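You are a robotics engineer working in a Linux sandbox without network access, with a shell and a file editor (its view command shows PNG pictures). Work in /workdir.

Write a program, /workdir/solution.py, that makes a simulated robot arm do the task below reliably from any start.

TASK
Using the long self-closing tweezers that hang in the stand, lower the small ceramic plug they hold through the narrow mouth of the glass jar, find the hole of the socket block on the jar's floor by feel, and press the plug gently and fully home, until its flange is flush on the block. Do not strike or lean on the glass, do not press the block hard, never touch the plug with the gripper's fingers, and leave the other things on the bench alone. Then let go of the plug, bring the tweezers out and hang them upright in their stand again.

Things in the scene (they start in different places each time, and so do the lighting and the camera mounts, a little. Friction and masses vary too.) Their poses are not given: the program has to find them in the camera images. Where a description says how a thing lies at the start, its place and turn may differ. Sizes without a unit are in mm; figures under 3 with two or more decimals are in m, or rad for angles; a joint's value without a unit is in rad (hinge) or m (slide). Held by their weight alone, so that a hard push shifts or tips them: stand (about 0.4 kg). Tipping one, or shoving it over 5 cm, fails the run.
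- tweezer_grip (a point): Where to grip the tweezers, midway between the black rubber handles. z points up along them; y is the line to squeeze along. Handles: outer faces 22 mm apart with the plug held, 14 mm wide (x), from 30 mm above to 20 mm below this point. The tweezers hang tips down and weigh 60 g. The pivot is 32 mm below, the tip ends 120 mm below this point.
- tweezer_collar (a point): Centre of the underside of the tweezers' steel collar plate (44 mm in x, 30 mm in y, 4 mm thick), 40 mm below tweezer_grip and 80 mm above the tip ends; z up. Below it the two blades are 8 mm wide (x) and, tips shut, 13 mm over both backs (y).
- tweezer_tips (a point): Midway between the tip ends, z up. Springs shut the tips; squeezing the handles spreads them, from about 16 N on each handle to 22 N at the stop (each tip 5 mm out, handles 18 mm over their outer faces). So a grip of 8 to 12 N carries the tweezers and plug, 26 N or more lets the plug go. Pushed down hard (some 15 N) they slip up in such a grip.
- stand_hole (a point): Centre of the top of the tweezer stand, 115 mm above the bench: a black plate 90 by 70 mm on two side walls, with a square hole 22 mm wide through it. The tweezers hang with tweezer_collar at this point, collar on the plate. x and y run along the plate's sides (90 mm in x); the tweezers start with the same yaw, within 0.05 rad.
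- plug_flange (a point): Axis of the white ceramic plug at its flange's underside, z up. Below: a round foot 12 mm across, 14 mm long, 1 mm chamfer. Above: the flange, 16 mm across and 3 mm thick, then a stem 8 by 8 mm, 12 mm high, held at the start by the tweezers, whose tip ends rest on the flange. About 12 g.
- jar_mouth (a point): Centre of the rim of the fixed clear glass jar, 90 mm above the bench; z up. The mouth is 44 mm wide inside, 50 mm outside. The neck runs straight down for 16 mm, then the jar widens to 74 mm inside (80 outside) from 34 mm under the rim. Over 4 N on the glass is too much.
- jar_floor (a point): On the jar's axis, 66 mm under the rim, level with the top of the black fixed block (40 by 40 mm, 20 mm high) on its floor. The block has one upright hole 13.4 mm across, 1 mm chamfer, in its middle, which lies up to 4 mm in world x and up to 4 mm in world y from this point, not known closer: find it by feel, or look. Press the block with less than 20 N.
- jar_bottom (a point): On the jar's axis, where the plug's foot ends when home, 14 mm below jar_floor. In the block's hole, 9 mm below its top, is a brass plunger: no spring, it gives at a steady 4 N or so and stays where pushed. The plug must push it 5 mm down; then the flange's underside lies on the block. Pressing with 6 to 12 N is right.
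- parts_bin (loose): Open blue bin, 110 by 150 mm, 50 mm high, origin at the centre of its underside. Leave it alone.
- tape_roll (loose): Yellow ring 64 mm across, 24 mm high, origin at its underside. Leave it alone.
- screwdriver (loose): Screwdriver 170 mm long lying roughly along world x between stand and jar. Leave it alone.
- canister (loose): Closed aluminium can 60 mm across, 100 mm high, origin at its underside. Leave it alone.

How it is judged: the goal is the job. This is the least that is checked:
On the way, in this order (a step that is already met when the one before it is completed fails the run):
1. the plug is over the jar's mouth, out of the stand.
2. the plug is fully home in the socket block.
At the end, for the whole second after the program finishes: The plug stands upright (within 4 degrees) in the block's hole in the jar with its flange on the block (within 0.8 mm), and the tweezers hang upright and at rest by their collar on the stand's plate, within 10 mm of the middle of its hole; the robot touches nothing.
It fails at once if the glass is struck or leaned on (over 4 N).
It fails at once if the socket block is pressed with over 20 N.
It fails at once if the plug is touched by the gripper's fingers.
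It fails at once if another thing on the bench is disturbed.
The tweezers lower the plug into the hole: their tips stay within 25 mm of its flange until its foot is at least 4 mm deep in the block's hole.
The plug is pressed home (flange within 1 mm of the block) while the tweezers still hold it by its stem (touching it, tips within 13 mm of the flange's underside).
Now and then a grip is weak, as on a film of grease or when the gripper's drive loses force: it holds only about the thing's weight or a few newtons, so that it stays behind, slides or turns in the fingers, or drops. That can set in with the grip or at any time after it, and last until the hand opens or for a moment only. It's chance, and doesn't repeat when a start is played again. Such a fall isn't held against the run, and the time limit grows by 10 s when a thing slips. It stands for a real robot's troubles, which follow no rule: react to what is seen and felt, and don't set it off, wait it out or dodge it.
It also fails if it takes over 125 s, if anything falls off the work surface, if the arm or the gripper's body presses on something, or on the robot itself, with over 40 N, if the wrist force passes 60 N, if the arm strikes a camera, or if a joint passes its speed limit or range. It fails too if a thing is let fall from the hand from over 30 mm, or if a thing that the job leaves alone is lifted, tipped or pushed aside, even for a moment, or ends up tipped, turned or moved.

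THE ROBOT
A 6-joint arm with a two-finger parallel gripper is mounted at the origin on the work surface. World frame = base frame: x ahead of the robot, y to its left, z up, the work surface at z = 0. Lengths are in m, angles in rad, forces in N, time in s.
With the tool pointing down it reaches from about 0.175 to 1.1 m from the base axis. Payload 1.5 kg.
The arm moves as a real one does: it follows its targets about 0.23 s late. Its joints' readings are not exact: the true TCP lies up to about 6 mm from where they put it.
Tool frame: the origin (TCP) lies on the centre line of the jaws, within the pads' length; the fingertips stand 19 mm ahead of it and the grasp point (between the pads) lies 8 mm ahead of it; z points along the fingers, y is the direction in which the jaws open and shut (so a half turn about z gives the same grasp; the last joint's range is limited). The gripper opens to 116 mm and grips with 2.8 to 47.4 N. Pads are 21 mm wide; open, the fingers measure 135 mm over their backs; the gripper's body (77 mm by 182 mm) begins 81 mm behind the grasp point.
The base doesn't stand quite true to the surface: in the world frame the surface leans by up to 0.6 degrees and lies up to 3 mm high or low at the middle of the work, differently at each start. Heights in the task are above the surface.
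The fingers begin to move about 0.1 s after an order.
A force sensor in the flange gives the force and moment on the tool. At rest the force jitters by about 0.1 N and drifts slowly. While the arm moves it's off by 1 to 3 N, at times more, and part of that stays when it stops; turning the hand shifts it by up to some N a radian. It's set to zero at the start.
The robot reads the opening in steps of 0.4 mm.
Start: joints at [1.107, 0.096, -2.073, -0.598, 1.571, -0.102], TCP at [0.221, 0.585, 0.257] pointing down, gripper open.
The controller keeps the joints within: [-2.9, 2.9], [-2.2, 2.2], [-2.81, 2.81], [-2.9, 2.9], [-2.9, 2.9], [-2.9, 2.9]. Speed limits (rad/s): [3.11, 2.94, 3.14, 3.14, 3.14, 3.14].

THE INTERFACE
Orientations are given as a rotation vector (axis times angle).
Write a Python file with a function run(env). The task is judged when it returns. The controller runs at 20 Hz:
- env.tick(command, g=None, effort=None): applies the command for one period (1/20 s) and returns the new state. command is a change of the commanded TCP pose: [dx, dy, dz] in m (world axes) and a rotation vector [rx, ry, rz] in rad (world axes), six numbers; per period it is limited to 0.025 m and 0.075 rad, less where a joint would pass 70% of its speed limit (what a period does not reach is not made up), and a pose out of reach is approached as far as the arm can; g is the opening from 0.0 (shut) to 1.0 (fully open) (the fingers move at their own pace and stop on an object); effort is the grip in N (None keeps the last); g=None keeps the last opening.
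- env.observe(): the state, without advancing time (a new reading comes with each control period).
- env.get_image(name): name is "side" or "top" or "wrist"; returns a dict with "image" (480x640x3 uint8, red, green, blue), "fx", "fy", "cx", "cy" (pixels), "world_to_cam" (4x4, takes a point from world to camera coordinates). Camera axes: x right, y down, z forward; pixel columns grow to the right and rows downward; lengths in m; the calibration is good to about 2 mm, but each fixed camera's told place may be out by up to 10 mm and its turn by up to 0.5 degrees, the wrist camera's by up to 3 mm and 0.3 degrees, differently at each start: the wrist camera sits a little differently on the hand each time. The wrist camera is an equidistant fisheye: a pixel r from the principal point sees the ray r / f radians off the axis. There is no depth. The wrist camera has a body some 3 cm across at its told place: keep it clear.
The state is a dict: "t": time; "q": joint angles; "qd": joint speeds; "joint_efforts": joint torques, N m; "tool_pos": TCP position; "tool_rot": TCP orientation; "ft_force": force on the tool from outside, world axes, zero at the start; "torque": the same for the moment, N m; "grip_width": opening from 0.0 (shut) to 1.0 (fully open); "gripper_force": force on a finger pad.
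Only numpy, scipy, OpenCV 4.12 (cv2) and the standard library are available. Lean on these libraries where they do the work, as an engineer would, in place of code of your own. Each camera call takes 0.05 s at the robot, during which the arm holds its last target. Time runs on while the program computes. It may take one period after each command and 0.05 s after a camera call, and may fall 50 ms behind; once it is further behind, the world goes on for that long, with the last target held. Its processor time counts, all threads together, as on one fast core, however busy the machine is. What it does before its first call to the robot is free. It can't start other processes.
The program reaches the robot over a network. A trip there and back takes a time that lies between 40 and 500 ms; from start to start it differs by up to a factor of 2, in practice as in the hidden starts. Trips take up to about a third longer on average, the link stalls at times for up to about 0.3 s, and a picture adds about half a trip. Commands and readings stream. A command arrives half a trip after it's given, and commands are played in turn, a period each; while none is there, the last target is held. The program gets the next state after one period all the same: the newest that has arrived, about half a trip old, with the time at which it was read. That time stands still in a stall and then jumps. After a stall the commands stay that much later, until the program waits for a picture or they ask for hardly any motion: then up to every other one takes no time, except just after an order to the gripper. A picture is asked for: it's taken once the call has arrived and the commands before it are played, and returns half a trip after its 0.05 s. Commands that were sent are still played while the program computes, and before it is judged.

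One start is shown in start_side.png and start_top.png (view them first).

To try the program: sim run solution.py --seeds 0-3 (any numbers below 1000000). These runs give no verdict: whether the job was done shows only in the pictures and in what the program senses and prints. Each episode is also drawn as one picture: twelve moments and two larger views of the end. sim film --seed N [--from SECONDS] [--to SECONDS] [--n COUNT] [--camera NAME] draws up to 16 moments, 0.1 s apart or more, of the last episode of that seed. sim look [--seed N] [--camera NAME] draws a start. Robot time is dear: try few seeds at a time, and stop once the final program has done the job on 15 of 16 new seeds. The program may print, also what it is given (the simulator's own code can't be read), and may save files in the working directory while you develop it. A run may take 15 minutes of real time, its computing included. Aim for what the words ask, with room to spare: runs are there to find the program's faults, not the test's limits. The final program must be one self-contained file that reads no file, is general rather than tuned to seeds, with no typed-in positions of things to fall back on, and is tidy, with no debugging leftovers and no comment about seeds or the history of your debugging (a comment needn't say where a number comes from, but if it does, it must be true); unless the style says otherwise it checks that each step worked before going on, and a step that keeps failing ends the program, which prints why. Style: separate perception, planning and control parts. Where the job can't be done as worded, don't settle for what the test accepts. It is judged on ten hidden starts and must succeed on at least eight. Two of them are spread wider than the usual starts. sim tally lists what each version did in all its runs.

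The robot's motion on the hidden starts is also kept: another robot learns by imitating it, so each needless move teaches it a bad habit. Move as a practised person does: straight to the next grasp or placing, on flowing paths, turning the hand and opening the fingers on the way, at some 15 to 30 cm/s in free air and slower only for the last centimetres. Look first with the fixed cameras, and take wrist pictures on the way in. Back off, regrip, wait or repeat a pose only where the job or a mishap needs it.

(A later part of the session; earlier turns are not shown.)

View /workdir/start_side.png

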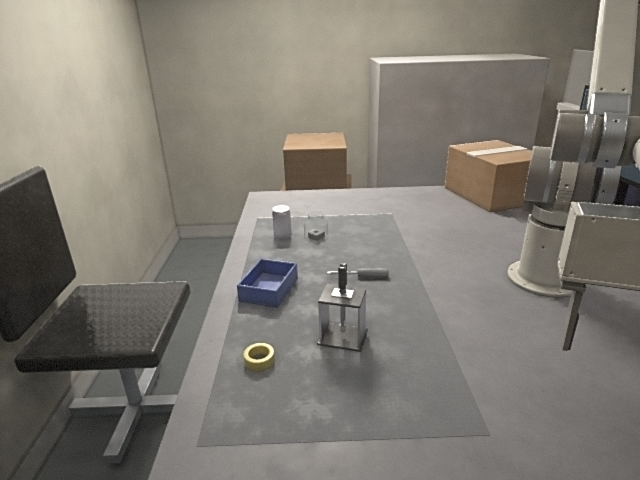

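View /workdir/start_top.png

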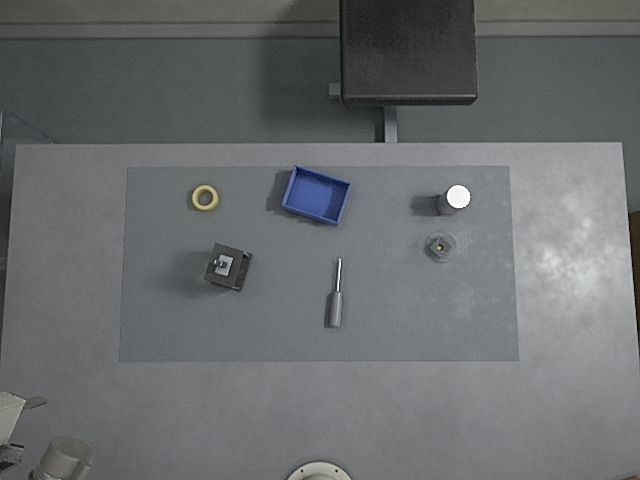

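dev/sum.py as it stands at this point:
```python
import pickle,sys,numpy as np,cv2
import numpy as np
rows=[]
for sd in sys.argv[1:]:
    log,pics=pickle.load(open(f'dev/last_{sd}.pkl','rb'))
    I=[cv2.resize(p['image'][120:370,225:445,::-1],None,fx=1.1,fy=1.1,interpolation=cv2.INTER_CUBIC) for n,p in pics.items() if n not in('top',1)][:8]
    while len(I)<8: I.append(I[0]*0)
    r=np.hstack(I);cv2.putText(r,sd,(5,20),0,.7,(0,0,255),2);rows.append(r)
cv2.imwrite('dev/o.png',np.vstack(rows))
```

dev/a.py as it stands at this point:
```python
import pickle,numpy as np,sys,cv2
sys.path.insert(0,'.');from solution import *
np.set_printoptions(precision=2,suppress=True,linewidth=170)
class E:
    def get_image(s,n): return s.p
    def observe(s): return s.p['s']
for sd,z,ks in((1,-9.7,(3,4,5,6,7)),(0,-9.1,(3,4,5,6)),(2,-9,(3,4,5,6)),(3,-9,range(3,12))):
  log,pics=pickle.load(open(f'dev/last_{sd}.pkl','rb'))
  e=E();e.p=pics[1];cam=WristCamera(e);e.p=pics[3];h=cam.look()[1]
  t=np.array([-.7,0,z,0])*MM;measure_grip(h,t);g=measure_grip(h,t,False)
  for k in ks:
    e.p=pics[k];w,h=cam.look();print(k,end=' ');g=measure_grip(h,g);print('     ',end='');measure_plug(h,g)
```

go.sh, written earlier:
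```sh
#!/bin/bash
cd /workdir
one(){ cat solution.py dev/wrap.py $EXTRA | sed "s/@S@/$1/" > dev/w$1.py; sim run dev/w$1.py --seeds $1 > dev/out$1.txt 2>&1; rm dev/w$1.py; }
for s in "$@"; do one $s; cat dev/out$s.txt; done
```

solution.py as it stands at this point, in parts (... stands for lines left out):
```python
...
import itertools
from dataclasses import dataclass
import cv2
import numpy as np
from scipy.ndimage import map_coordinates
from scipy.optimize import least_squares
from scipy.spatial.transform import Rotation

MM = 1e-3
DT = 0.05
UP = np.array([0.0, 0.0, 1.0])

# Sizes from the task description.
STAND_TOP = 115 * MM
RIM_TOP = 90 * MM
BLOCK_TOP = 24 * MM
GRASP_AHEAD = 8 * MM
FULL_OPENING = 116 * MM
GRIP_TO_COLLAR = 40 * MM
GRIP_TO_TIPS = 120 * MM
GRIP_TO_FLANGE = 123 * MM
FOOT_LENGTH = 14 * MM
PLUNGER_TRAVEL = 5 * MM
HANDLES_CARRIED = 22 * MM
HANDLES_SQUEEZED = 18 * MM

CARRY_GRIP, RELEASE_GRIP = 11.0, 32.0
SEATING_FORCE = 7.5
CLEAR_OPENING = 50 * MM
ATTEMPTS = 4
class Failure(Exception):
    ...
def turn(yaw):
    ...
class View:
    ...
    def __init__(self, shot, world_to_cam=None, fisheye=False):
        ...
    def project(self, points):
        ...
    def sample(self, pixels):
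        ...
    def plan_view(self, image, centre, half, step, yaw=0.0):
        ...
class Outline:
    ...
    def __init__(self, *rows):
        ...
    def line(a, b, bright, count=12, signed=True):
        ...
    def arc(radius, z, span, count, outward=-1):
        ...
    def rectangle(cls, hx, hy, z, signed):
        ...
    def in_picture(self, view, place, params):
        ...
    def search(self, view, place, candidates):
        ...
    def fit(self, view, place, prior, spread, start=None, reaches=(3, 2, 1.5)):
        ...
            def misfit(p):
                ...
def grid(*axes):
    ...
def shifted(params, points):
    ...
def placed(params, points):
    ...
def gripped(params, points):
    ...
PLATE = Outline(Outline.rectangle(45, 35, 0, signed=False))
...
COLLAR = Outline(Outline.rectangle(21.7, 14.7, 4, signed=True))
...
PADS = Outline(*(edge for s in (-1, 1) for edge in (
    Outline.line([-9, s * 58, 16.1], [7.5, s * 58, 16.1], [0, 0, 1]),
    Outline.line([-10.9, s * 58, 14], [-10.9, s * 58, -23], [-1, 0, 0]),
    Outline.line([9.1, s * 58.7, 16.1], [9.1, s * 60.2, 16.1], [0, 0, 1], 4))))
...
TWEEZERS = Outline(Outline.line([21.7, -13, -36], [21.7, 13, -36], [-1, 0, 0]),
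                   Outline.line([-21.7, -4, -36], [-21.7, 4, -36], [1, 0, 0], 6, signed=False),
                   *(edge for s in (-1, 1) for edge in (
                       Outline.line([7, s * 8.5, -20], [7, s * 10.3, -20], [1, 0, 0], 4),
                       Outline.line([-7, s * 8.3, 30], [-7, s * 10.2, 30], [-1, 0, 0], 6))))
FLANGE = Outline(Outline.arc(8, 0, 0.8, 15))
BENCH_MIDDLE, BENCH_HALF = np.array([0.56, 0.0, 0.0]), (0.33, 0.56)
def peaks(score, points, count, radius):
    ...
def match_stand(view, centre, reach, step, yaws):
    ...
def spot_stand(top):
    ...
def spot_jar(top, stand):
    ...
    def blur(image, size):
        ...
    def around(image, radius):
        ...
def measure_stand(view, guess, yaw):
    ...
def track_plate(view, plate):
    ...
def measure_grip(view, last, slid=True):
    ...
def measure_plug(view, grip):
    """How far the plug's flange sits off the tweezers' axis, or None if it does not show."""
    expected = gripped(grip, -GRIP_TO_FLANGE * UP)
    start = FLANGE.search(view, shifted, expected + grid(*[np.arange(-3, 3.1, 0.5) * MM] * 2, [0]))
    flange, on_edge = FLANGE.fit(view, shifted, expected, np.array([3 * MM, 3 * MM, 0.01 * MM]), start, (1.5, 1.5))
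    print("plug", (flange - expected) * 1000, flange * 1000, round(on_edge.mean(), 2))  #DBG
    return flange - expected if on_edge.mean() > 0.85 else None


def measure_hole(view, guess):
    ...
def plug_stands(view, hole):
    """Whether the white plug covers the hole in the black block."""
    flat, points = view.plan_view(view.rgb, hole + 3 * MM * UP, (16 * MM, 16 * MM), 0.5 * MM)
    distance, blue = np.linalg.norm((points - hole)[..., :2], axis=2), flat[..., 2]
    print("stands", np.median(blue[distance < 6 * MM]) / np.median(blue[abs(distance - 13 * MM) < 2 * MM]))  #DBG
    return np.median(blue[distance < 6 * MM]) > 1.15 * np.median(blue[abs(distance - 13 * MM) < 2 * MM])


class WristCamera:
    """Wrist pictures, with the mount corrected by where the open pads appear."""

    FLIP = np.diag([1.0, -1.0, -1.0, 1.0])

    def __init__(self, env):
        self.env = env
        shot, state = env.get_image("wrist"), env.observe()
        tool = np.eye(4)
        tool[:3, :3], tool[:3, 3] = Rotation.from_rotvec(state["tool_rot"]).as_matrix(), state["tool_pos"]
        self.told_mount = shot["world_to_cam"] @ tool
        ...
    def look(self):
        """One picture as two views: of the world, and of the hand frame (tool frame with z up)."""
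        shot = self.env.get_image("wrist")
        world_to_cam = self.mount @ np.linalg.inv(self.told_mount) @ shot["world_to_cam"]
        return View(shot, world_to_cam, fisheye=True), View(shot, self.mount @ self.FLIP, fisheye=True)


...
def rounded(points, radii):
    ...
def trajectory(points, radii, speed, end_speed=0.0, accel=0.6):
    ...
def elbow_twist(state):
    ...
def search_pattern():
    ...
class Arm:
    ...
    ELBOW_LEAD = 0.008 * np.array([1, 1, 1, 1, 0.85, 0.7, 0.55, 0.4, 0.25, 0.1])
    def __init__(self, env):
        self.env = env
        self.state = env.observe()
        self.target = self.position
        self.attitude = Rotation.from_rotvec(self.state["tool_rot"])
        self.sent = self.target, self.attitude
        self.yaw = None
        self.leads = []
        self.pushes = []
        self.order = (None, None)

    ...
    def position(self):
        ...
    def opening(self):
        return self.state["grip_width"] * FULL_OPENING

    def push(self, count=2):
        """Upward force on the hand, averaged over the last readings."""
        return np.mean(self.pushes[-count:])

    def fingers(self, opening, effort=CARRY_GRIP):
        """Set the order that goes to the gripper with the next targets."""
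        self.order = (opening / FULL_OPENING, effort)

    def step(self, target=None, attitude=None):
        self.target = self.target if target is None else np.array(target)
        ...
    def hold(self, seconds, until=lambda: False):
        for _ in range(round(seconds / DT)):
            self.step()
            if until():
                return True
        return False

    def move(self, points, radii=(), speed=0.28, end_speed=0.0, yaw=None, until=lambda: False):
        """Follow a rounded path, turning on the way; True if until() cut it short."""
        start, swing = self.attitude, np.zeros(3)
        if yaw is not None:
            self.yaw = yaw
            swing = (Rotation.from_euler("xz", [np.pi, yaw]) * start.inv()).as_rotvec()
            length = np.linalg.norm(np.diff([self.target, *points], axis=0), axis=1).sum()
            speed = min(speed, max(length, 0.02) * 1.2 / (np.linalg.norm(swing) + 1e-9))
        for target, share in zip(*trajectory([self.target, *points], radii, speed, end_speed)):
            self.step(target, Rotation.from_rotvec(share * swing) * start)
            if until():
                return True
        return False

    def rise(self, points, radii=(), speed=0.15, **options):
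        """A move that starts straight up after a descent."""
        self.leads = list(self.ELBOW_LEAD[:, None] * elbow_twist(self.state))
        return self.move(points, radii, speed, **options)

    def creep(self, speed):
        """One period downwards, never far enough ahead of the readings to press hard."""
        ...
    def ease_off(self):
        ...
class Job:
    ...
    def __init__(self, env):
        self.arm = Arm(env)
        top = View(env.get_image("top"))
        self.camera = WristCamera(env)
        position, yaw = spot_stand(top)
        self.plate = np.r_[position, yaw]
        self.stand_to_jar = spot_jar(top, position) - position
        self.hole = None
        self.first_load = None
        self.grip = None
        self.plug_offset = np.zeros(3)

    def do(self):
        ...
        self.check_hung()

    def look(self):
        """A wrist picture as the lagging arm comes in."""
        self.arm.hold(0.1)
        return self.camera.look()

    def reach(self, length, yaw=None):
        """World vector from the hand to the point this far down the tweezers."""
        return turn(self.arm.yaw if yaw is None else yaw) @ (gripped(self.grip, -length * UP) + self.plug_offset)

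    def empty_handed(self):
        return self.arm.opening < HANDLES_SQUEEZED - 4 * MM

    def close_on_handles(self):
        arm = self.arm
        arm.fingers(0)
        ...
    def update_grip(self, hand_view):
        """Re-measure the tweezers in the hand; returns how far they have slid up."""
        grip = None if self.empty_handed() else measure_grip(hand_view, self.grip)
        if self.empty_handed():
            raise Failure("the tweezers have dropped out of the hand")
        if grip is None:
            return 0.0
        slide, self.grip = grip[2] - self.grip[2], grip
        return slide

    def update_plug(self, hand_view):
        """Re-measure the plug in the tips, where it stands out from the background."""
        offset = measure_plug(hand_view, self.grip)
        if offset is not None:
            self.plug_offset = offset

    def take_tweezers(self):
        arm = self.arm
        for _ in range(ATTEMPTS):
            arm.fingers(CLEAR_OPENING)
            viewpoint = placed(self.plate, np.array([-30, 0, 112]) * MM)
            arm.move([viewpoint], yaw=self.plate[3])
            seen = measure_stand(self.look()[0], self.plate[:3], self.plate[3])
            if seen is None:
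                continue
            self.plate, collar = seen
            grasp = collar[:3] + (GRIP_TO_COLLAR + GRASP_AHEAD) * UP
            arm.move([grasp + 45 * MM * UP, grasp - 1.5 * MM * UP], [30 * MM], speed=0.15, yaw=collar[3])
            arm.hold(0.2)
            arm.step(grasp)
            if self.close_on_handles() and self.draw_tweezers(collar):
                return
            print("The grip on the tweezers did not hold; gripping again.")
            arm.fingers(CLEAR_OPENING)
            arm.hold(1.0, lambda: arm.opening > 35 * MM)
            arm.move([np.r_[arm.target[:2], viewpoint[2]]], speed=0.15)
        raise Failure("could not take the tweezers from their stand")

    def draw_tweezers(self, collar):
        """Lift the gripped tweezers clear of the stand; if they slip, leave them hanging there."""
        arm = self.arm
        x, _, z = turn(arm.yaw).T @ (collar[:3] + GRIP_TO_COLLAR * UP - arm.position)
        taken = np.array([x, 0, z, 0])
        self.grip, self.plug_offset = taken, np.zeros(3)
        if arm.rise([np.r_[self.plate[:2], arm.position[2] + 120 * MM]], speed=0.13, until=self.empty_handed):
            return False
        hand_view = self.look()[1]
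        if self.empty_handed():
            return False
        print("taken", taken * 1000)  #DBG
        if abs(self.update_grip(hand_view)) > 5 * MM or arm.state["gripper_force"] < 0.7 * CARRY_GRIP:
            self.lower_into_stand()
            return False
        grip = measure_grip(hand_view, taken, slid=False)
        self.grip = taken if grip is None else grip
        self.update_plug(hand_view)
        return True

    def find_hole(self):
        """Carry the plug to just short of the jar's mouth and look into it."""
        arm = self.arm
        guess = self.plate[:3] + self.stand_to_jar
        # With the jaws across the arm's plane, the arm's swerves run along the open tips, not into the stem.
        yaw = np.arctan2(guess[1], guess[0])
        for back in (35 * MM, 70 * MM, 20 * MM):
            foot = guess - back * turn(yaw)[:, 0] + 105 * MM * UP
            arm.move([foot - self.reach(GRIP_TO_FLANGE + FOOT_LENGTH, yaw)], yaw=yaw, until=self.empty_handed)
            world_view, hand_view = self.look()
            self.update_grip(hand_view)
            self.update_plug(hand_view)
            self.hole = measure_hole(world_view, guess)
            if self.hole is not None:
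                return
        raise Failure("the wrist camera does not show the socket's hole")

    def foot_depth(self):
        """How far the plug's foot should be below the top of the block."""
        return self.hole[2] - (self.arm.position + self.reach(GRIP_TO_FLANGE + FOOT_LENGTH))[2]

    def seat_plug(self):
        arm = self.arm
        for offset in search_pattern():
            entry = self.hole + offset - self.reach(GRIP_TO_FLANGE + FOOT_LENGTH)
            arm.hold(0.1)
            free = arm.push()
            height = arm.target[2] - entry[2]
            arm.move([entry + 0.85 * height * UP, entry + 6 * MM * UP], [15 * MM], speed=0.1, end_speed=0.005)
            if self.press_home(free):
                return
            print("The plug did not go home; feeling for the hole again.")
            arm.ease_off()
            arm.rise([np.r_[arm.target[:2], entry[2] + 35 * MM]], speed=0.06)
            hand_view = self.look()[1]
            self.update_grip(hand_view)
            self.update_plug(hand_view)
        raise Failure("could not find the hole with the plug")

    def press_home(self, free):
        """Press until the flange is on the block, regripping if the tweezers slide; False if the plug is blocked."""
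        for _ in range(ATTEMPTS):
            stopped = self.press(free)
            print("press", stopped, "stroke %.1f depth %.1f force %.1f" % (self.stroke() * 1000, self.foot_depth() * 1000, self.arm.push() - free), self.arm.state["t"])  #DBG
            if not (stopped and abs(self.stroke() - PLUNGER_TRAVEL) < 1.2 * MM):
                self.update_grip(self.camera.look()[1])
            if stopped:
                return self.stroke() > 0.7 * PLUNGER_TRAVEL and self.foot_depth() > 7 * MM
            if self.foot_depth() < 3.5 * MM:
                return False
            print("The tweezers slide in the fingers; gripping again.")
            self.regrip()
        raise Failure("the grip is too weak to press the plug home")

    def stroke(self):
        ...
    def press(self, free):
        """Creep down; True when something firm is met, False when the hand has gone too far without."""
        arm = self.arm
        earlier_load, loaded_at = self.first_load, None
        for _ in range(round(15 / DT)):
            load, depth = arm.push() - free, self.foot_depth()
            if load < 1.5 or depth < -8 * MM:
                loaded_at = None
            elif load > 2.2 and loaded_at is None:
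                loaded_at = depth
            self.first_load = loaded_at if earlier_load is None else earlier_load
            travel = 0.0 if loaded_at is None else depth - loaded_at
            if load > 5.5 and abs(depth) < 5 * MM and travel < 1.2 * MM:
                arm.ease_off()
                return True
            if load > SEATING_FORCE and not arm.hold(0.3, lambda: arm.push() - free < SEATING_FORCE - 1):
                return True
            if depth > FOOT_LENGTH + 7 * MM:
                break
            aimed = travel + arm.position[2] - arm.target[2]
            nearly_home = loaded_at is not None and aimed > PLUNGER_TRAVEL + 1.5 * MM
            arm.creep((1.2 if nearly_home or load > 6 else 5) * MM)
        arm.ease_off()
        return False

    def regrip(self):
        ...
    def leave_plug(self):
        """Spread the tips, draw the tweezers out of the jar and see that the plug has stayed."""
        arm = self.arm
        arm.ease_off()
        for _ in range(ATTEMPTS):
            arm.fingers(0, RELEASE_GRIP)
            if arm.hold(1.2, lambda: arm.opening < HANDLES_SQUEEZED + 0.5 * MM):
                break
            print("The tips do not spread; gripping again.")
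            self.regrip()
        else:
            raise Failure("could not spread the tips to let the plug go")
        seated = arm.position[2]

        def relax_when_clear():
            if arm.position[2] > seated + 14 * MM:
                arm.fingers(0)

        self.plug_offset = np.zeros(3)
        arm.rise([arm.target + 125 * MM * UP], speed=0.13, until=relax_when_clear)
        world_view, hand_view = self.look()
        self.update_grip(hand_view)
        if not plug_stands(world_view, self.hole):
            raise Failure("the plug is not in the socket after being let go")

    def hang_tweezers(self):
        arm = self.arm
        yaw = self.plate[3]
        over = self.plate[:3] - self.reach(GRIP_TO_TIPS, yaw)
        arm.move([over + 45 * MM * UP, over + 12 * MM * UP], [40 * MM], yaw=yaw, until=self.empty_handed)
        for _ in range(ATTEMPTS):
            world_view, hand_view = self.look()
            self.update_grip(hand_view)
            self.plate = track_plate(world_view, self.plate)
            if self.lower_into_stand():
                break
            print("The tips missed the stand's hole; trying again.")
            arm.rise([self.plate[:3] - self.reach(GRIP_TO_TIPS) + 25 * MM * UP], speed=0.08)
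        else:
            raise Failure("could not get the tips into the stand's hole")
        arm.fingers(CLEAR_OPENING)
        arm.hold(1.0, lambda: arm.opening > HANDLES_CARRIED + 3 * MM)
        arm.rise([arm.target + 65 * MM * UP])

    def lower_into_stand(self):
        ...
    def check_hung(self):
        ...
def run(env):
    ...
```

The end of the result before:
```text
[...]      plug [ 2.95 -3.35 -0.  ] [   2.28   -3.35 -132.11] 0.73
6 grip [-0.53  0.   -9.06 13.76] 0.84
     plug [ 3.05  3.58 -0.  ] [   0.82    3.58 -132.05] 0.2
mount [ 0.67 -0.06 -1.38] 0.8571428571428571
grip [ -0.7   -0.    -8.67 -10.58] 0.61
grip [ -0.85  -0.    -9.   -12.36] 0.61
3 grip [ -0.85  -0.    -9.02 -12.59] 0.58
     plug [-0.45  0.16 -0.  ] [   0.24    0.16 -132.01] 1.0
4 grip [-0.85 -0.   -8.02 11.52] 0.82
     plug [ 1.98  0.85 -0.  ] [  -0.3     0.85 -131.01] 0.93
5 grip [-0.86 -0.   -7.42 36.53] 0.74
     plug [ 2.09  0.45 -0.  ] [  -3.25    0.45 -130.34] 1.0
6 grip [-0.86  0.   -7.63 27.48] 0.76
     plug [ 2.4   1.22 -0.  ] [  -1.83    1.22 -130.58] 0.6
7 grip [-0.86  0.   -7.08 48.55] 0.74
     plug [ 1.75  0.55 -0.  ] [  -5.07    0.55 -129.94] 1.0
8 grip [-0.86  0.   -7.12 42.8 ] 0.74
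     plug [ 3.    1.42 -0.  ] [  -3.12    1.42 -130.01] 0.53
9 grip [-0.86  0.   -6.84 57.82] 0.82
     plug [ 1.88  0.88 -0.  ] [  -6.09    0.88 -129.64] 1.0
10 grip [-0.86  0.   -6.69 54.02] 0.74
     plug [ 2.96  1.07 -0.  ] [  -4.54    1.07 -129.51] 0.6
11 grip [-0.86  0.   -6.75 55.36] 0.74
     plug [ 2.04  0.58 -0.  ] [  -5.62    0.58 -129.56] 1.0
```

```bash
cd /workdir; cat > dev/ed.py <<'E'
s=open('/workdir/solution.py').read()
def rep(a,b):
    global s
    assert s.count(a)==1,a
    s=s.replace(a,b)
def between(a,b,new):
    global s
    i=s.index(a);j=s.index(b,i);s=s[:i]+new+s[j:]
def save(): open('/workdir/solution.py','w').write(s)
E
cd dev; python3 - <<'E'
from ed import *
rep("grid(*[np.arange(-3, 3.1, 0.5) * MM] * 2, [0])","grid(np.arange(-5, 5.1, 0.5), np.arange(-2, 2.1, 0.5), [0]) * MM")
between("        grip = None if self.empty_handed()","    def update_plug",'''        if self.empty_handed():
            raise Failure("the tweezers have dropped out of the hand")
        grip = measure_grip(hand_view, self.grip)
        if grip is None or (abs(grip - self.grip)[2:] < [2.2 * MM, 0.035]).all():
            return 0.0
        slide, self.grip = grip[2] - self.grip[2], grip
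        return slide

''')
rep('''returns how far they have slid up."""''','''returns how far they have slid up, 0 if within the noise."""''')
between("    def reach(","    def empty_handed",'''    def upright(self, yaw):
        """The hand attitude at this yaw that holds the tweezers upright."""
        return Rotation.from_euler("yz", [-self.grip[3] if abs(self.grip[3]) > 0.04 else 0.0, yaw])

    def reach(self, length, attitude=None):
        """World vector from the hand to the point this far down the tweezers."""
        attitude = self.arm.attitude if attitude is None else attitude
        return attitude.apply(gripped(self.grip, -length * UP) + self.plug_offset)

''')
rep('''        self.attitude = Rotation.from_rotvec(self.state["tool_rot"])
''','''        self.attitude = Rotation.from_rotvec(self.state["tool_rot"]) * Rotation.from_matrix(HAND_TO_TOOL[:3, :3])
''')
rep('''        self.yaw = None
''','')
rep('''    FLIP = np.diag([1.0, -1.0, -1.0, 1.0])

''','')
rep("self.FLIP","HAND_TO_TOOL")
rep("of the world, and of the hand frame (tool frame with z up).","of the world and of the hand frame.")
rep('''UP = np.array([0.0, 0.0, 1.0])
''','''UP = np.array([0.0, 0.0, 1.0])
# The hand frame is the tool frame turned so that z points up when the fingers point down.
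HAND_TO_TOOL = np.diag([1.0, -1.0, -1.0, 1.0])
''')
rep("end_speed=0.0, yaw=None, until","end_speed=0.0, attitude=None, until")
rep('''        if yaw is not None:
            self.yaw = yaw
            swing = (Rotation.from_euler("xz", [np.pi, yaw]) * start.inv()).as_rotvec()''','''        if attitude is not None:
            swing = (attitude * start.inv()).as_rotvec()''')
rep("yaw=self.plate[3])\n            seen",'attitude=Rotation.from_euler("z", self.plate[3]))\n            seen')
rep("speed=0.15, yaw=collar[3])",'speed=0.15,\n                     attitude=Rotation.from_euler("z", collar[3]))')
rep("turn(arm.yaw).T @ (collar[:3] + GRIP_TO_COLLAR * UP - arm.position)","arm.attitude.inv().apply(collar[:3] + GRIP_TO_COLLAR * UP - arm.position)")
between("        yaw = np.arctan2(guess","            world_view, hand_view",'''        self.jar_yaw = np.arctan2(guess[1], guess[0])
        for back in (35 * MM, 70 * MM, 20 * MM):
            foot = guess - back * turn(self.jar_yaw)[:, 0] + 105 * MM * UP
            attitude = self.upright(self.jar_yaw)
            arm.move([foot - self.reach(GRIP_TO_FOOT, attitude)], attitude=attitude, until=self.empty_handed)
''')
rep('''        self.first_load = None
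        self.grip''','''        self.jar_yaw = None
        self.first_load = None
        self.grip''')
rep("FOOT_LENGTH = 14 * MM\n","FOOT_LENGTH = 14 * MM\nGRIP_TO_FOOT = GRIP_TO_FLANGE + FOOT_LENGTH\n")
rep("self.reach(GRIP_TO_FLANGE + FOOT_LENGTH))[2]","self.reach(GRIP_TO_FOOT))[2]")
between("            entry = self.hole + offset","            if self.press_home",'''            attitude = self.upright(self.jar_yaw)
            entry = self.hole + offset - self.reach(GRIP_TO_FOOT, attitude)
            height = arm.target[2] - entry[2]
            free = arm.push(4)
            arm.move([entry + 0.9 * height * UP, entry + 6 * MM * UP], [15 * MM], speed=0.1, end_speed=0.005,
                     attitude=attitude)
''')
rep("            free = arm.push(4)\n","")
rep("self.press_home(free):","self.press_home():")
rep("""    def press_home(self, free):
        \"\"\"Press until the flange is on the block, regripping if the tweezers slide; False if the plug is blocked.\"\"\"
""","""    def press_home(self):
        \"\"\"Press until the flange is on the block, regripping if the tweezers slide; False if the plug is blocked.\"\"\"
        free = self.arm.usual_push()
""")
rep('''    def fingers(''','''    def usual_push(self):
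        """The sensor's level over the last second, which must have been spent in free air."""
        return np.median(self.pushes[-20:])

    def fingers(''')
between("        yaw = self.plate[3]\n        over","        for _ in range(ATTEMPTS):\n            world_view",'''        attitude = self.upright(self.plate[3])
        over = self.plate[:3] - self.reach(GRIP_TO_TIPS, attitude)
        arm.move([over + 45 * MM * UP, over + 12 * MM * UP], [40 * MM], attitude=attitude, until=self.empty_handed)
''')
between("        arm.hold(0.1)\n        free = arm.push()\n        threaded","        arm.ease_off()\n        print(\"hung",'''        free = arm.usual_push()
        attitude = self.upright(self.plate[3])
        threaded, hung = (self.plate[:3] - self.reach(length, attitude) for length in (GRIP_TO_TIPS, GRIP_TO_COLLAR))
        path = [threaded + 5 * MM * UP] if arm.target[2] > threaded[2] + 8 * MM else []
        if not arm.move(path + [hung + 1.5 * MM * UP], [5 * MM], speed=0.1, attitude=attitude,
                        until=lambda: arm.push() - free > 5):
            for _ in range(round(4 / DT)):
                gap = arm.position[2] - hung[2]
                if arm.push() - free > (1.5 if gap < 4 * MM else 5) or gap < -4 * MM:
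                    break
                arm.creep(3 * MM)
''')
save()
E
cd ..; dev/go.sh 3 4 5 6 7 8; python3 dev/sum.py 3 4 5 6 7 8
```

View /workdir/dev/o.png

```text
seed 3: ran (28.24 s, 0.28 s of it while the program computed)
  peaks (forces smoothed over 0.04 s; joint_speed as a share of its limit): {'wrist_N': 10.06, 'joint_speed': 0.19}
  printed:
    mount [ 0.67 -0.06 -1.38] 0.8571428571428571
    stand [415.2  299.74 117.12 413.07] 0.7 [413.76 298.58 117.12 411.88] 0.75
    taken [-0.85  0.   -9.15  0.  ]
    grip [ -0.85  -0.   -10.53 -10.56] 0.58
    grip [-0.38 -0.   -9.15  0.83] 0.63
    plug [ 1.02  0.31 -0.  ] [   0.54    0.31 -132.15] 1.0
    grip [-0.38  0.   -8.28 23.97] 0.74
    plug [ 0.12  0.93 -0.  ] [  -0.36    0.93 -132.15] 0.93
    hole [ 527.56 -179.71   21.62] 6.406968309759434 0.124119386
    press True stroke 5.2 depth 14.8 force 9.7 16.95
    grip [-0.38  0.   -8.24 24.79] 0.84
    stands 2.2537313
    grip [-0.38  0.   -9.12  2.42] 0.66
    plate [-1.64 -0.73 -0.    3.77] 0.73
    hung -0.2 force 2.7
    stand [413.58 299.01 114.85 410.85] 0.95 [414.   299.68 114.85 413.98] 0.84
    Done: the plug is home and the tweezers hang in their stand.
seed 3 drawn, picture: /workdir/pics/film_19_3.png
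1 run
seed 4: ran (30.77 s, 0.33 s of it while the program computed)
  peaks (forces smoothed over 0.04 s; joint_speed as a share of its limit): {'wrist_N': 9.53, 'joint_speed': 0.22}
  printed:
    mount [ 1.   -0.05  2.11] 0.875
    stand [ 528.9  -180.26  122.3  -157.62] 1.0 [ 528.85 -179.55  122.3  -160.19] 0.86
    taken [-0.57  0.   -9.12  0.  ]
    grip [ -0.57  -0.   -10.5    9.15] 0.84
    grip [-0.07 -0.   -9.12 18.83] 0.84
    plug [ 1.39 -0.2  -0.  ] [  -1.     -0.2  -132.09] 1.0
    grip [-0.07 -0.   -9.1  19.91] 0.79
    plug [-5.27 -2.72  0.  ] [  -7.65   -2.72 -132.09] 0.53
    hole [480.46 204.64  26.8 ] 6.200954301637928 0.101481
    press True stroke 5.3 depth 14.7 force 8.9 19.2417
    grip [-0.07 -0.   -8.88 26.1 ] 0.82
    stands 2.1830986
    grip [-0.07 -0.   -9.12 21.65] 0.84
    plate [-0.93  0.01  0.    2.78] 0.62
    hung -0.1 force 2.3
    stand [ 529.44 -180.43  123.93 -162.24] 0.86 [ 529.8  -180.68  123.93 -152.28] 0.72
    Done: the plug is home and the tweezers hang in their stand.
seed 4 drawn, picture: /workdir/pics/film_20_4.png
1 run
seed 5: ran (29.33 s, 0.24 s of it while the program computed)
  peaks (forces smoothed over 0.04 s; joint_speed as a share of its limit): {'wrist_N': 9.28, 'joint_speed': 0.19}
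  printed:
    mount [2.59 0.59 1.14] 0.9285714285714286
    stand [394.37 260.53 122.13 -85.66] 0.78 [394.78 260.8  122.13 -97.25] 0.88
    taken [-0.68  0.   -8.88  0.  ]
    grip [ -0.68  -0.   -11.05   8.92] 0.92
    grip [ 0.14 -0.   -8.88 21.89] 0.84
    plug [ 1.9   0.08 -0.  ] [  -0.65    0.08 -131.85] 1.0
    grip [ 0.14 -0.   -8.74 24.93] 0.84
    plug [-4.39  2.78  0.  ] [  -6.94    2.78 -131.85] 0.53
    hole [ 649.27 -253.53   26.63] 6.656480763645581 0.12277189
    press True stroke 5.3 depth 19.4 force 8.7 18.0083
    grip [ 0.14 -0.   -8.46 29.77] 0.84
    stands 2.8181818
    grip [ 0.14 -0.   -8.88 21.7 ] 0.71
    plate [-0.19 -0.19 -0.    3.77] 0.78
    hung -0.1 force 2.3
    stand [393.98 260.44 120.51 -85.34] 0.94 [395.36 261.65 120.51 -88.79] 0.83
    Done: the plug is home and the tweezers hang in their stand.
seed 5 drawn, picture: /workdir/pics/film_21_5.png
1 run
seed 6: ran (54.74 s, 0.24 s of it while the program computed)
  peaks (forces smoothed over 0.04 s; joint_speed as a share of its limit): {'wrist_N': 10.68, 'joint_speed': 0.23}
  printed:
    mount [ 0.2   0.76 -2.36] 0.9285714285714286
    stand [ 499.12 -155.49  121.51 -340.89] 0.98 [ 497.81 -155.97  121.51 -377.01] 0.97
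    taken [-0.44  0.   -8.87  0.  ]
    grip [ -0.44  -0.   -10.56  14.13] 1.0
    grip [ 0.26 -0.   -8.87 23.13] 0.84
    plug [ 2.14  0.01 -0.  ] [  -0.44    0.01 -131.84] 1.0
    grip [ 0.26 -0.   -8.8  24.2 ] 0.84
    plug [-2.12 -0.2   0.  ] [  -4.7    -0.2  -131.84] 0.93
    hole [489.77 180.77  26.01] 6.22963412437101 0.12402982
    press True stroke 0.3 depth -0.2 force 8.1 14.875
    grip [ 0.26  0.   -8.41 47.59] 0.84
    The plug did not go home; feeling for the hole again.
    grip [ 0.26 -0.   -8.59 34.48] 0.79
    plug [ 0.44  0.62 -0.  ] [  -2.14    0.62 -131.84] 0.53
    press True stroke 0.5 depth -0.1 force 6.3 20.125
    grip [ 0.26 -0.   -8.05 58.71] 0.84
    The plug did not go home; feeling for the hole again.
    grip [ 0.26 -0.   -8.4  47.61] 0.84
    plug [ 2.8   1.19 -0.  ] [  -4.16    1.19 -130.84] 0.73
    press True stroke -0.2 depth -0.7 force 6.0 25.3917
    grip [ 0.26 -0.   -8.39 49.62] 0.84
    The plug did not go home; feeling for the hole again.
    grip [ 0.26 -0.   -8.41 47.92] 0.84
    plug [ 2.91  0.33 -0.  ] [  -4.05    0.33 -130.84] 1.0
    press True stroke -0.1 depth -0.7 force 6.5 30.5833
    grip [ 0.26 -0.   -8.35 45.29] 0.82
    The plug did not go home; feeling for the hole again.
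    grip [ 0.26 -0.   -8.38 48.18] 0.84
    plug [ 2.86  0.09 -0.  ] [  -4.09    0.09 -130.84] 1.0
    press True stroke -0.4 depth -1.0 force 6.8 35.6833
    grip [ 0.26 -0.   -7.74 71.6 ] 0.84
    The plug did not go home; feeling for the hole again.
    grip [ 0.26 -0.   -8.   59.31] 0.84
    plug [-2.75 -0.07  0.  ] [  -9.7    -0.07 -130.84] 0.6
    press True stroke -0.2 depth -0.7 force 7.0 40.9583
    grip [ 0.26 -0.   -8.07 59.76] 0.82
    The plug did not go home; feeling for the hole again.
    grip [ 0.26 -0.   -7.93 60.59] 0.84
    plug [-3.02  0.19  0.  ] [  -9.98    0.19 -130.84] 0.47
    press True stroke -0.3 depth -0.8 force 7.7 46.05
    grip [ 0.26 -0.   -7.65 81.19] 0.84
    The plug did not go home; feeling for the hole again.
    grip [ 0.26 -0.   -7.71 71.43] 0.84
    plug [0.33 0.61 0.  ] [  -6.62    0.61 -130.84] 0.93
    press True stroke 0.0 depth -0.5 force 7.1 51.3083
    grip [ 0.26 -0.   -7.39 88.83] 0.82
    The plug did not go home; feeling for the hole again.
    grip [ 0.26  0.   -7.59 81.74] 0.84
    plug [-0.97 -0.06  0.  ] [  -7.92   -0.06 -130.84] 0.87
    Stopped: could not find the hole with the plug.
seed 6 drawn, picture: /workdir/pics/film_22_6.png
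1 run
seed 7: ran (27.47 s, 0.24 s of it while the program computed)
  peaks (forces smoothed over 0.04 s; joint_speed as a share of its limit): {'wrist_N': 9.62, 'joint_speed': 0.19}
  printed:
    mount [ 0.45 -0.77 -0.92] 0.875
    stand [426.08 220.8  120.96  17.99] 0.86 [426.26 220.14 120.96   5.79] 0.83
    taken [-0.82  0.   -9.09  0.  ]
    grip [ -0.82   0.   -10.18  -8.82] 0.76
    grip [-0.33 -0.   -9.09 -4.19] 0.76
    plug [-0.31  0.18 -0.  ] [  -0.13    0.18 -132.09] 1.0
    grip [-0.33 -0.   -8.76  4.4 ] 0.79
    plug [-0.65  0.34 -0.  ] [  -0.46    0.34 -132.09] 1.0
    hole [559.21 -92.1   25.46] 6.458430729327669 0.11649764
    press True stroke 5.3 depth 16.6 force 9.3 16.975
    grip [-0.33 -0.   -8.71  5.41] 0.79
    stands 2.857143
    grip [-0.33 -0.   -9.1  -3.33] 0.79
    plate [-0.5  -0.21 -0.    0.49] 0.75
    hung -0.2 force 2.2
    stand [425.89 220.7  121.18  15.31] 1.0 [426.39 221.6  121.18  22.14] 0.86
    Done: the plug is home and the tweezers hang in their stand.
seed 7 drawn, picture: /workdir/pics/film_23_7.png
1 run
seed 8: ran (30.78 s, 0.36 s of it while the program computed)
  peaks (forces smoothed over 0.04 s; joint_speed as a share of its limit): {'wrist_N': 9.72, 'joint_speed': 0.2}
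  printed:
    mount [-0.25 -1.08 -0.74] 0.9107142857142857
    stand [ 634.04 -261.78  118.23  122.67] 0.84 [ 634.05 -262.42  118.23  101.2 ] 0.88
    taken [-0.72  0.   -9.07  0.  ]
    grip [-0.72 -0.   -9.19 17.33] 0.82
    grip [-0.67 -0.   -9.07 17.82] 0.82
    plug [ 1.45 -0.1  -0.  ] [  -1.41   -0.1  -132.05] 1.0
    grip [-0.67 -0.   -9.03 18.46] 0.84
    plug [-0.06  0.59  0.  ] [  -2.92    0.59 -132.05] 0.8
    hole [582.79 274.68  22.73] 6.540707049173007 0.124980584
    press True stroke 5.3 depth 14.7 force 9.4 19.2333
    grip [-0.67 -0.   -9.   19.3 ] 0.84
    stands 2.7833333
    grip [-0.67 -0.   -9.18 18.08] 0.84
    plate [ 0.54  0.5  -0.   -4.11] 0.77
    hung -0.2 force 2.4
    stand [ 634.62 -261.07  119.86  120.13] 0.94 [ 636.43 -261.97  119.86  111.32] 0.84
    Done: the plug is home and the tweezers hang in their stand.
seed 8 drawn, picture: /workdir/pics/film_24_8.png
1 run
```

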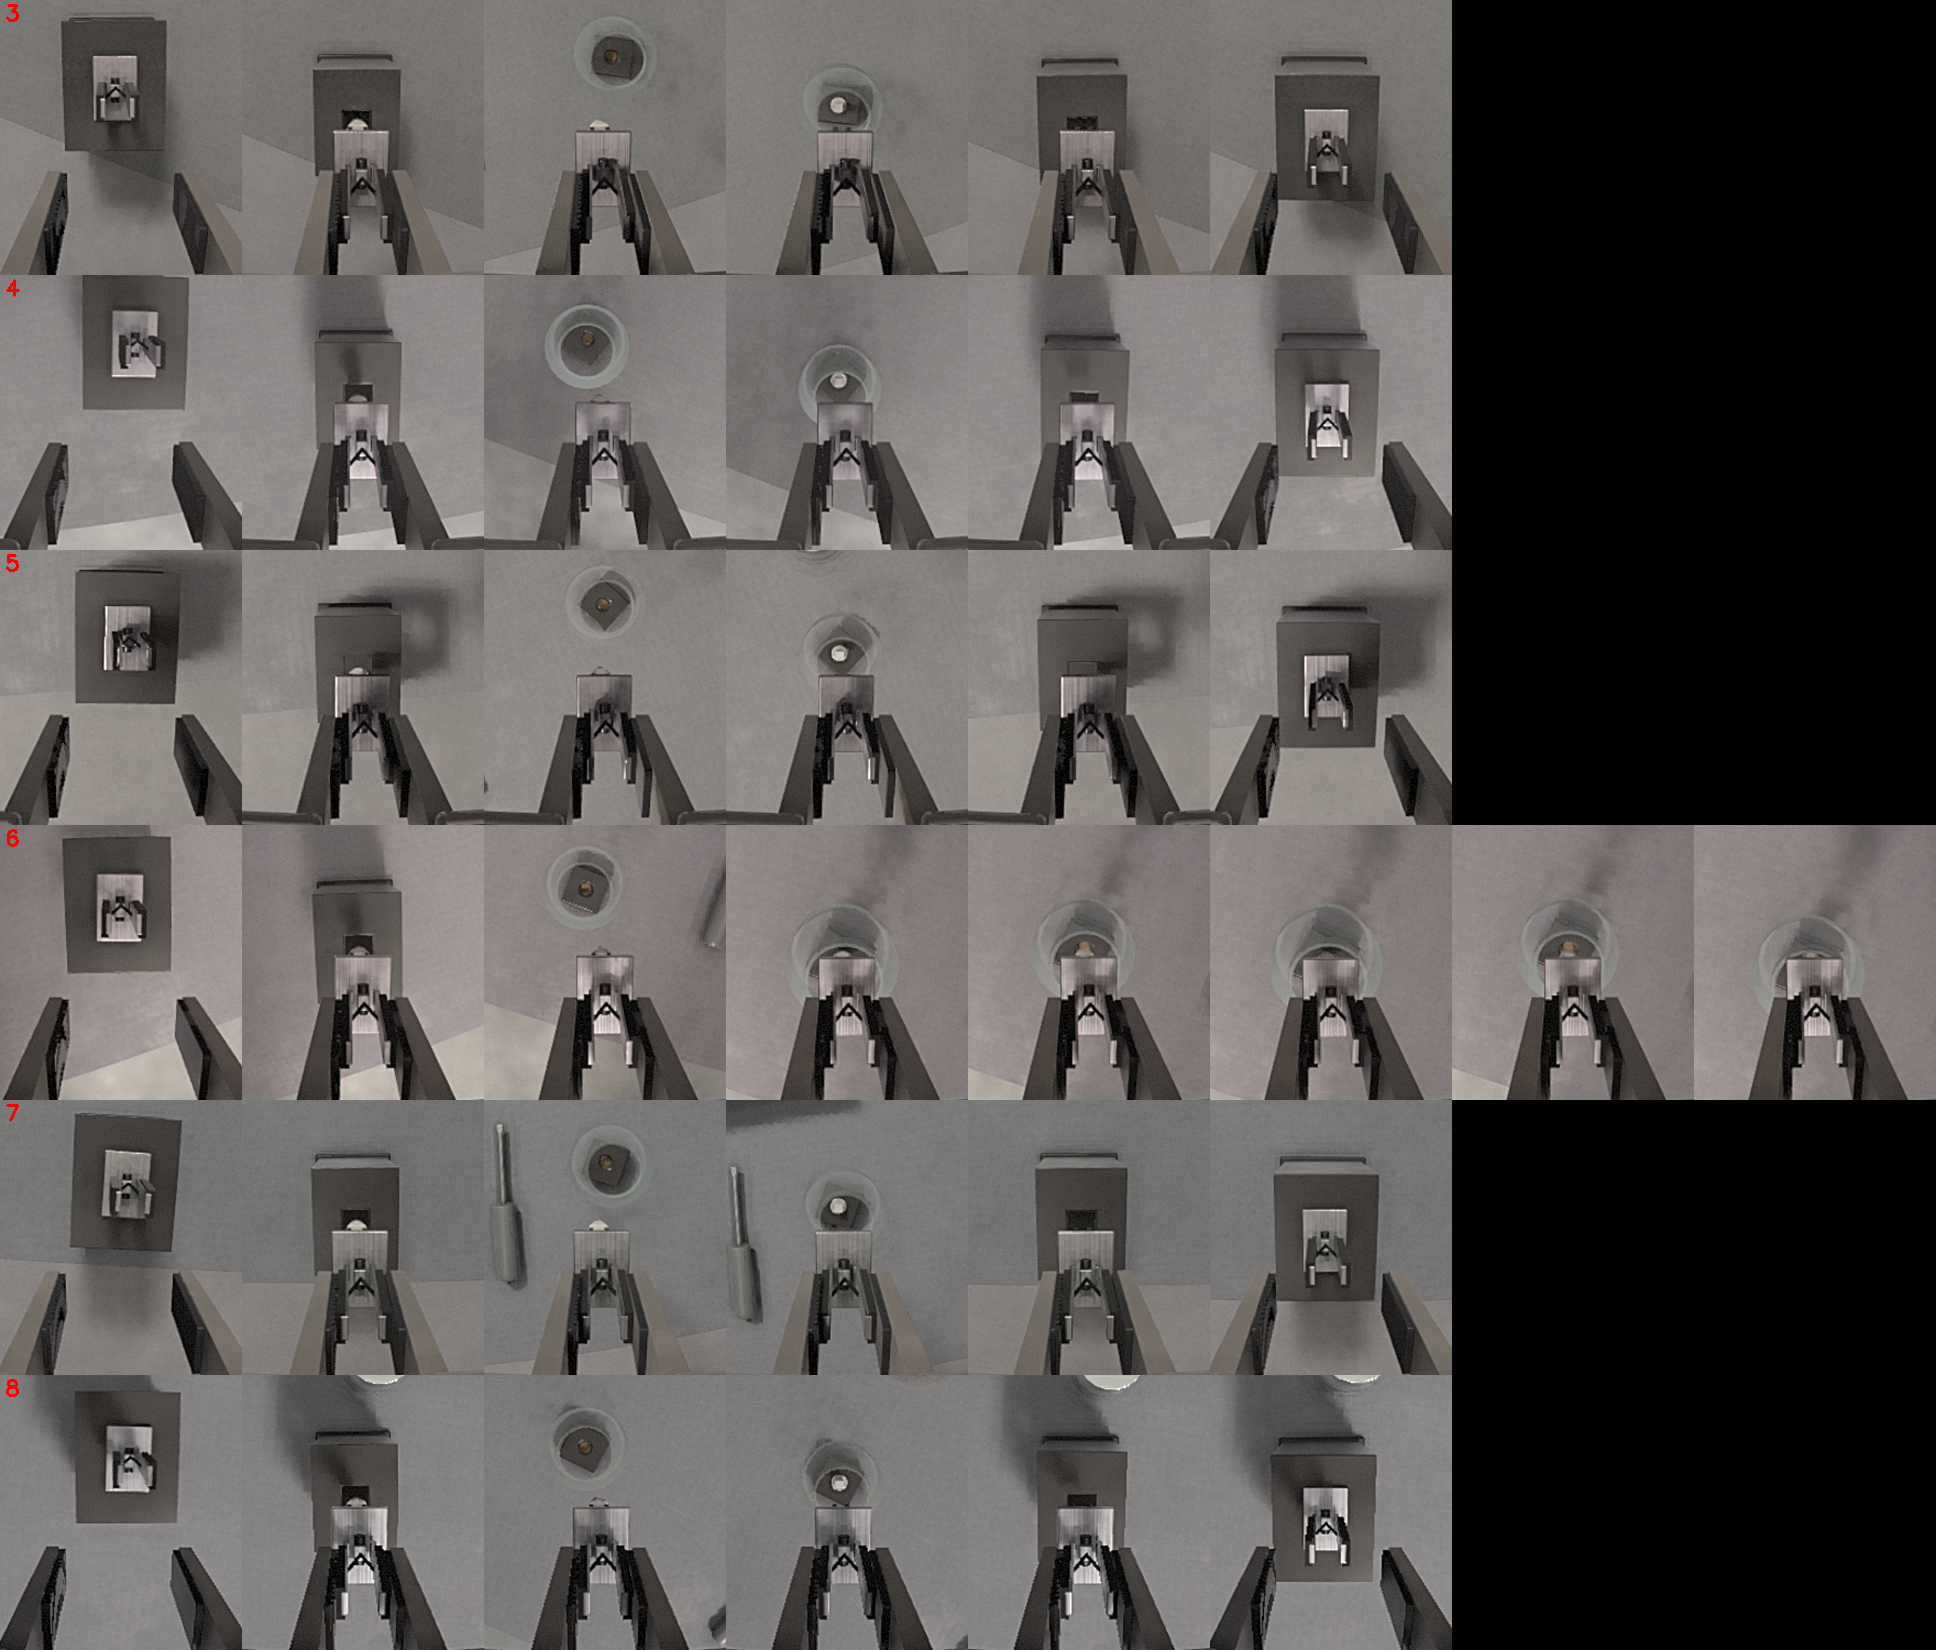

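```bash
cd /workdir; cat > dev/a.py <<'E'
import pickle,numpy as np,sys,cv2
sys.path.insert(0,'.');from solution import *
import solution;solution.print=lambda *a,**k:0
np.set_printoptions(precision=2,suppress=True,linewidth=170)
class E:
    def get_image(s,n): return s.p
    def observe(s): return s.p['s']
I=[]
# seed, assumed top z, home depth (with true grip z)
for sd,hx,hy,hz,dep in((0,601.25,246.41,28.48,11.9),(2,580.46,338.49,25.04,10.3),(3,527.56,-179.71,26.12,14.8),(4,480.46,204.64,31.3,14.7),(5,649.27,-253.53,31.13,19.4),(6,489.77,180.77,30.51,13.6),(7,559.21,-92.1,29.96,16.6),(8,582.79,274.68,27.23,14.7)):
  log,pics=pickle.load(open(f'dev/last_{sd}.pkl','rb'))
  e=E();e.p=pics[1];cam=WristCamera(e);e.p=pics[4];w,h=cam.look()
  hole=np.array([hx,hy,hz])*MM;true=hz-(dep-14)
  out=[]
  for r,z,sg in((22,66,1),(40,20,-1)):
    O=Outline(Outline.arc(r,z,np.pi*.98,60,sg))
    st=O.search(w,shifted,hole+grid(np.arange(-7,7.1,1),np.arange(-7,7.1,1),[-8,-4,0,4,8])*MM)
    p,ok=O.fit(w,shifted,hole,np.array([5,5,20])*MM,st,(2,1.5));out.append('%5.1f %.2f'%(p[2]*1000-true,ok.mean()))
    if r==22: P=O.points+p
  print(sd,'prior err %.1f'%(hz-true),out)
  c=w.project(hole).astype(int);im=cv2.resize(w.rgb[c[1]-50:c[1]+50,c[0]-50:c[0]+50,::-1],None,fx=4,fy=4,interpolation=cv2.INTER_CUBIC)
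  for u in w.project(P): cv2.circle(im,tuple(((u-c+50.5)*4).astype(int).tolist()),1,(0,0,255),-1)
  I.append(im)
cv2.imwrite('dev/o.png',np.vstack([np.hstack(I[:4]),np.hstack(I[4:])]))
E
python3 dev/a.py
```

View /workdir/dev/o.png

```text
0 prior err -2.1 ['  0.1 0.97', '  7.9 0.83']
2 prior err -3.7 [' -0.2 0.93', '  5.1 0.60']
3 prior err 0.8 [' -1.2 0.90', '  1.3 0.38']
4 prior err 0.7 ['  1.5 1.00', '  8.9 1.00']
5 prior err 5.4 [' -1.5 0.97', ' -4.0 0.37']
6 prior err -0.4 ['  0.4 0.98', '  2.4 0.48']
7 prior err 2.6 [' -1.9 0.97', '  4.8 0.40']
8 prior err 0.7 ['  1.1 1.00', '  6.7 0.43']
```

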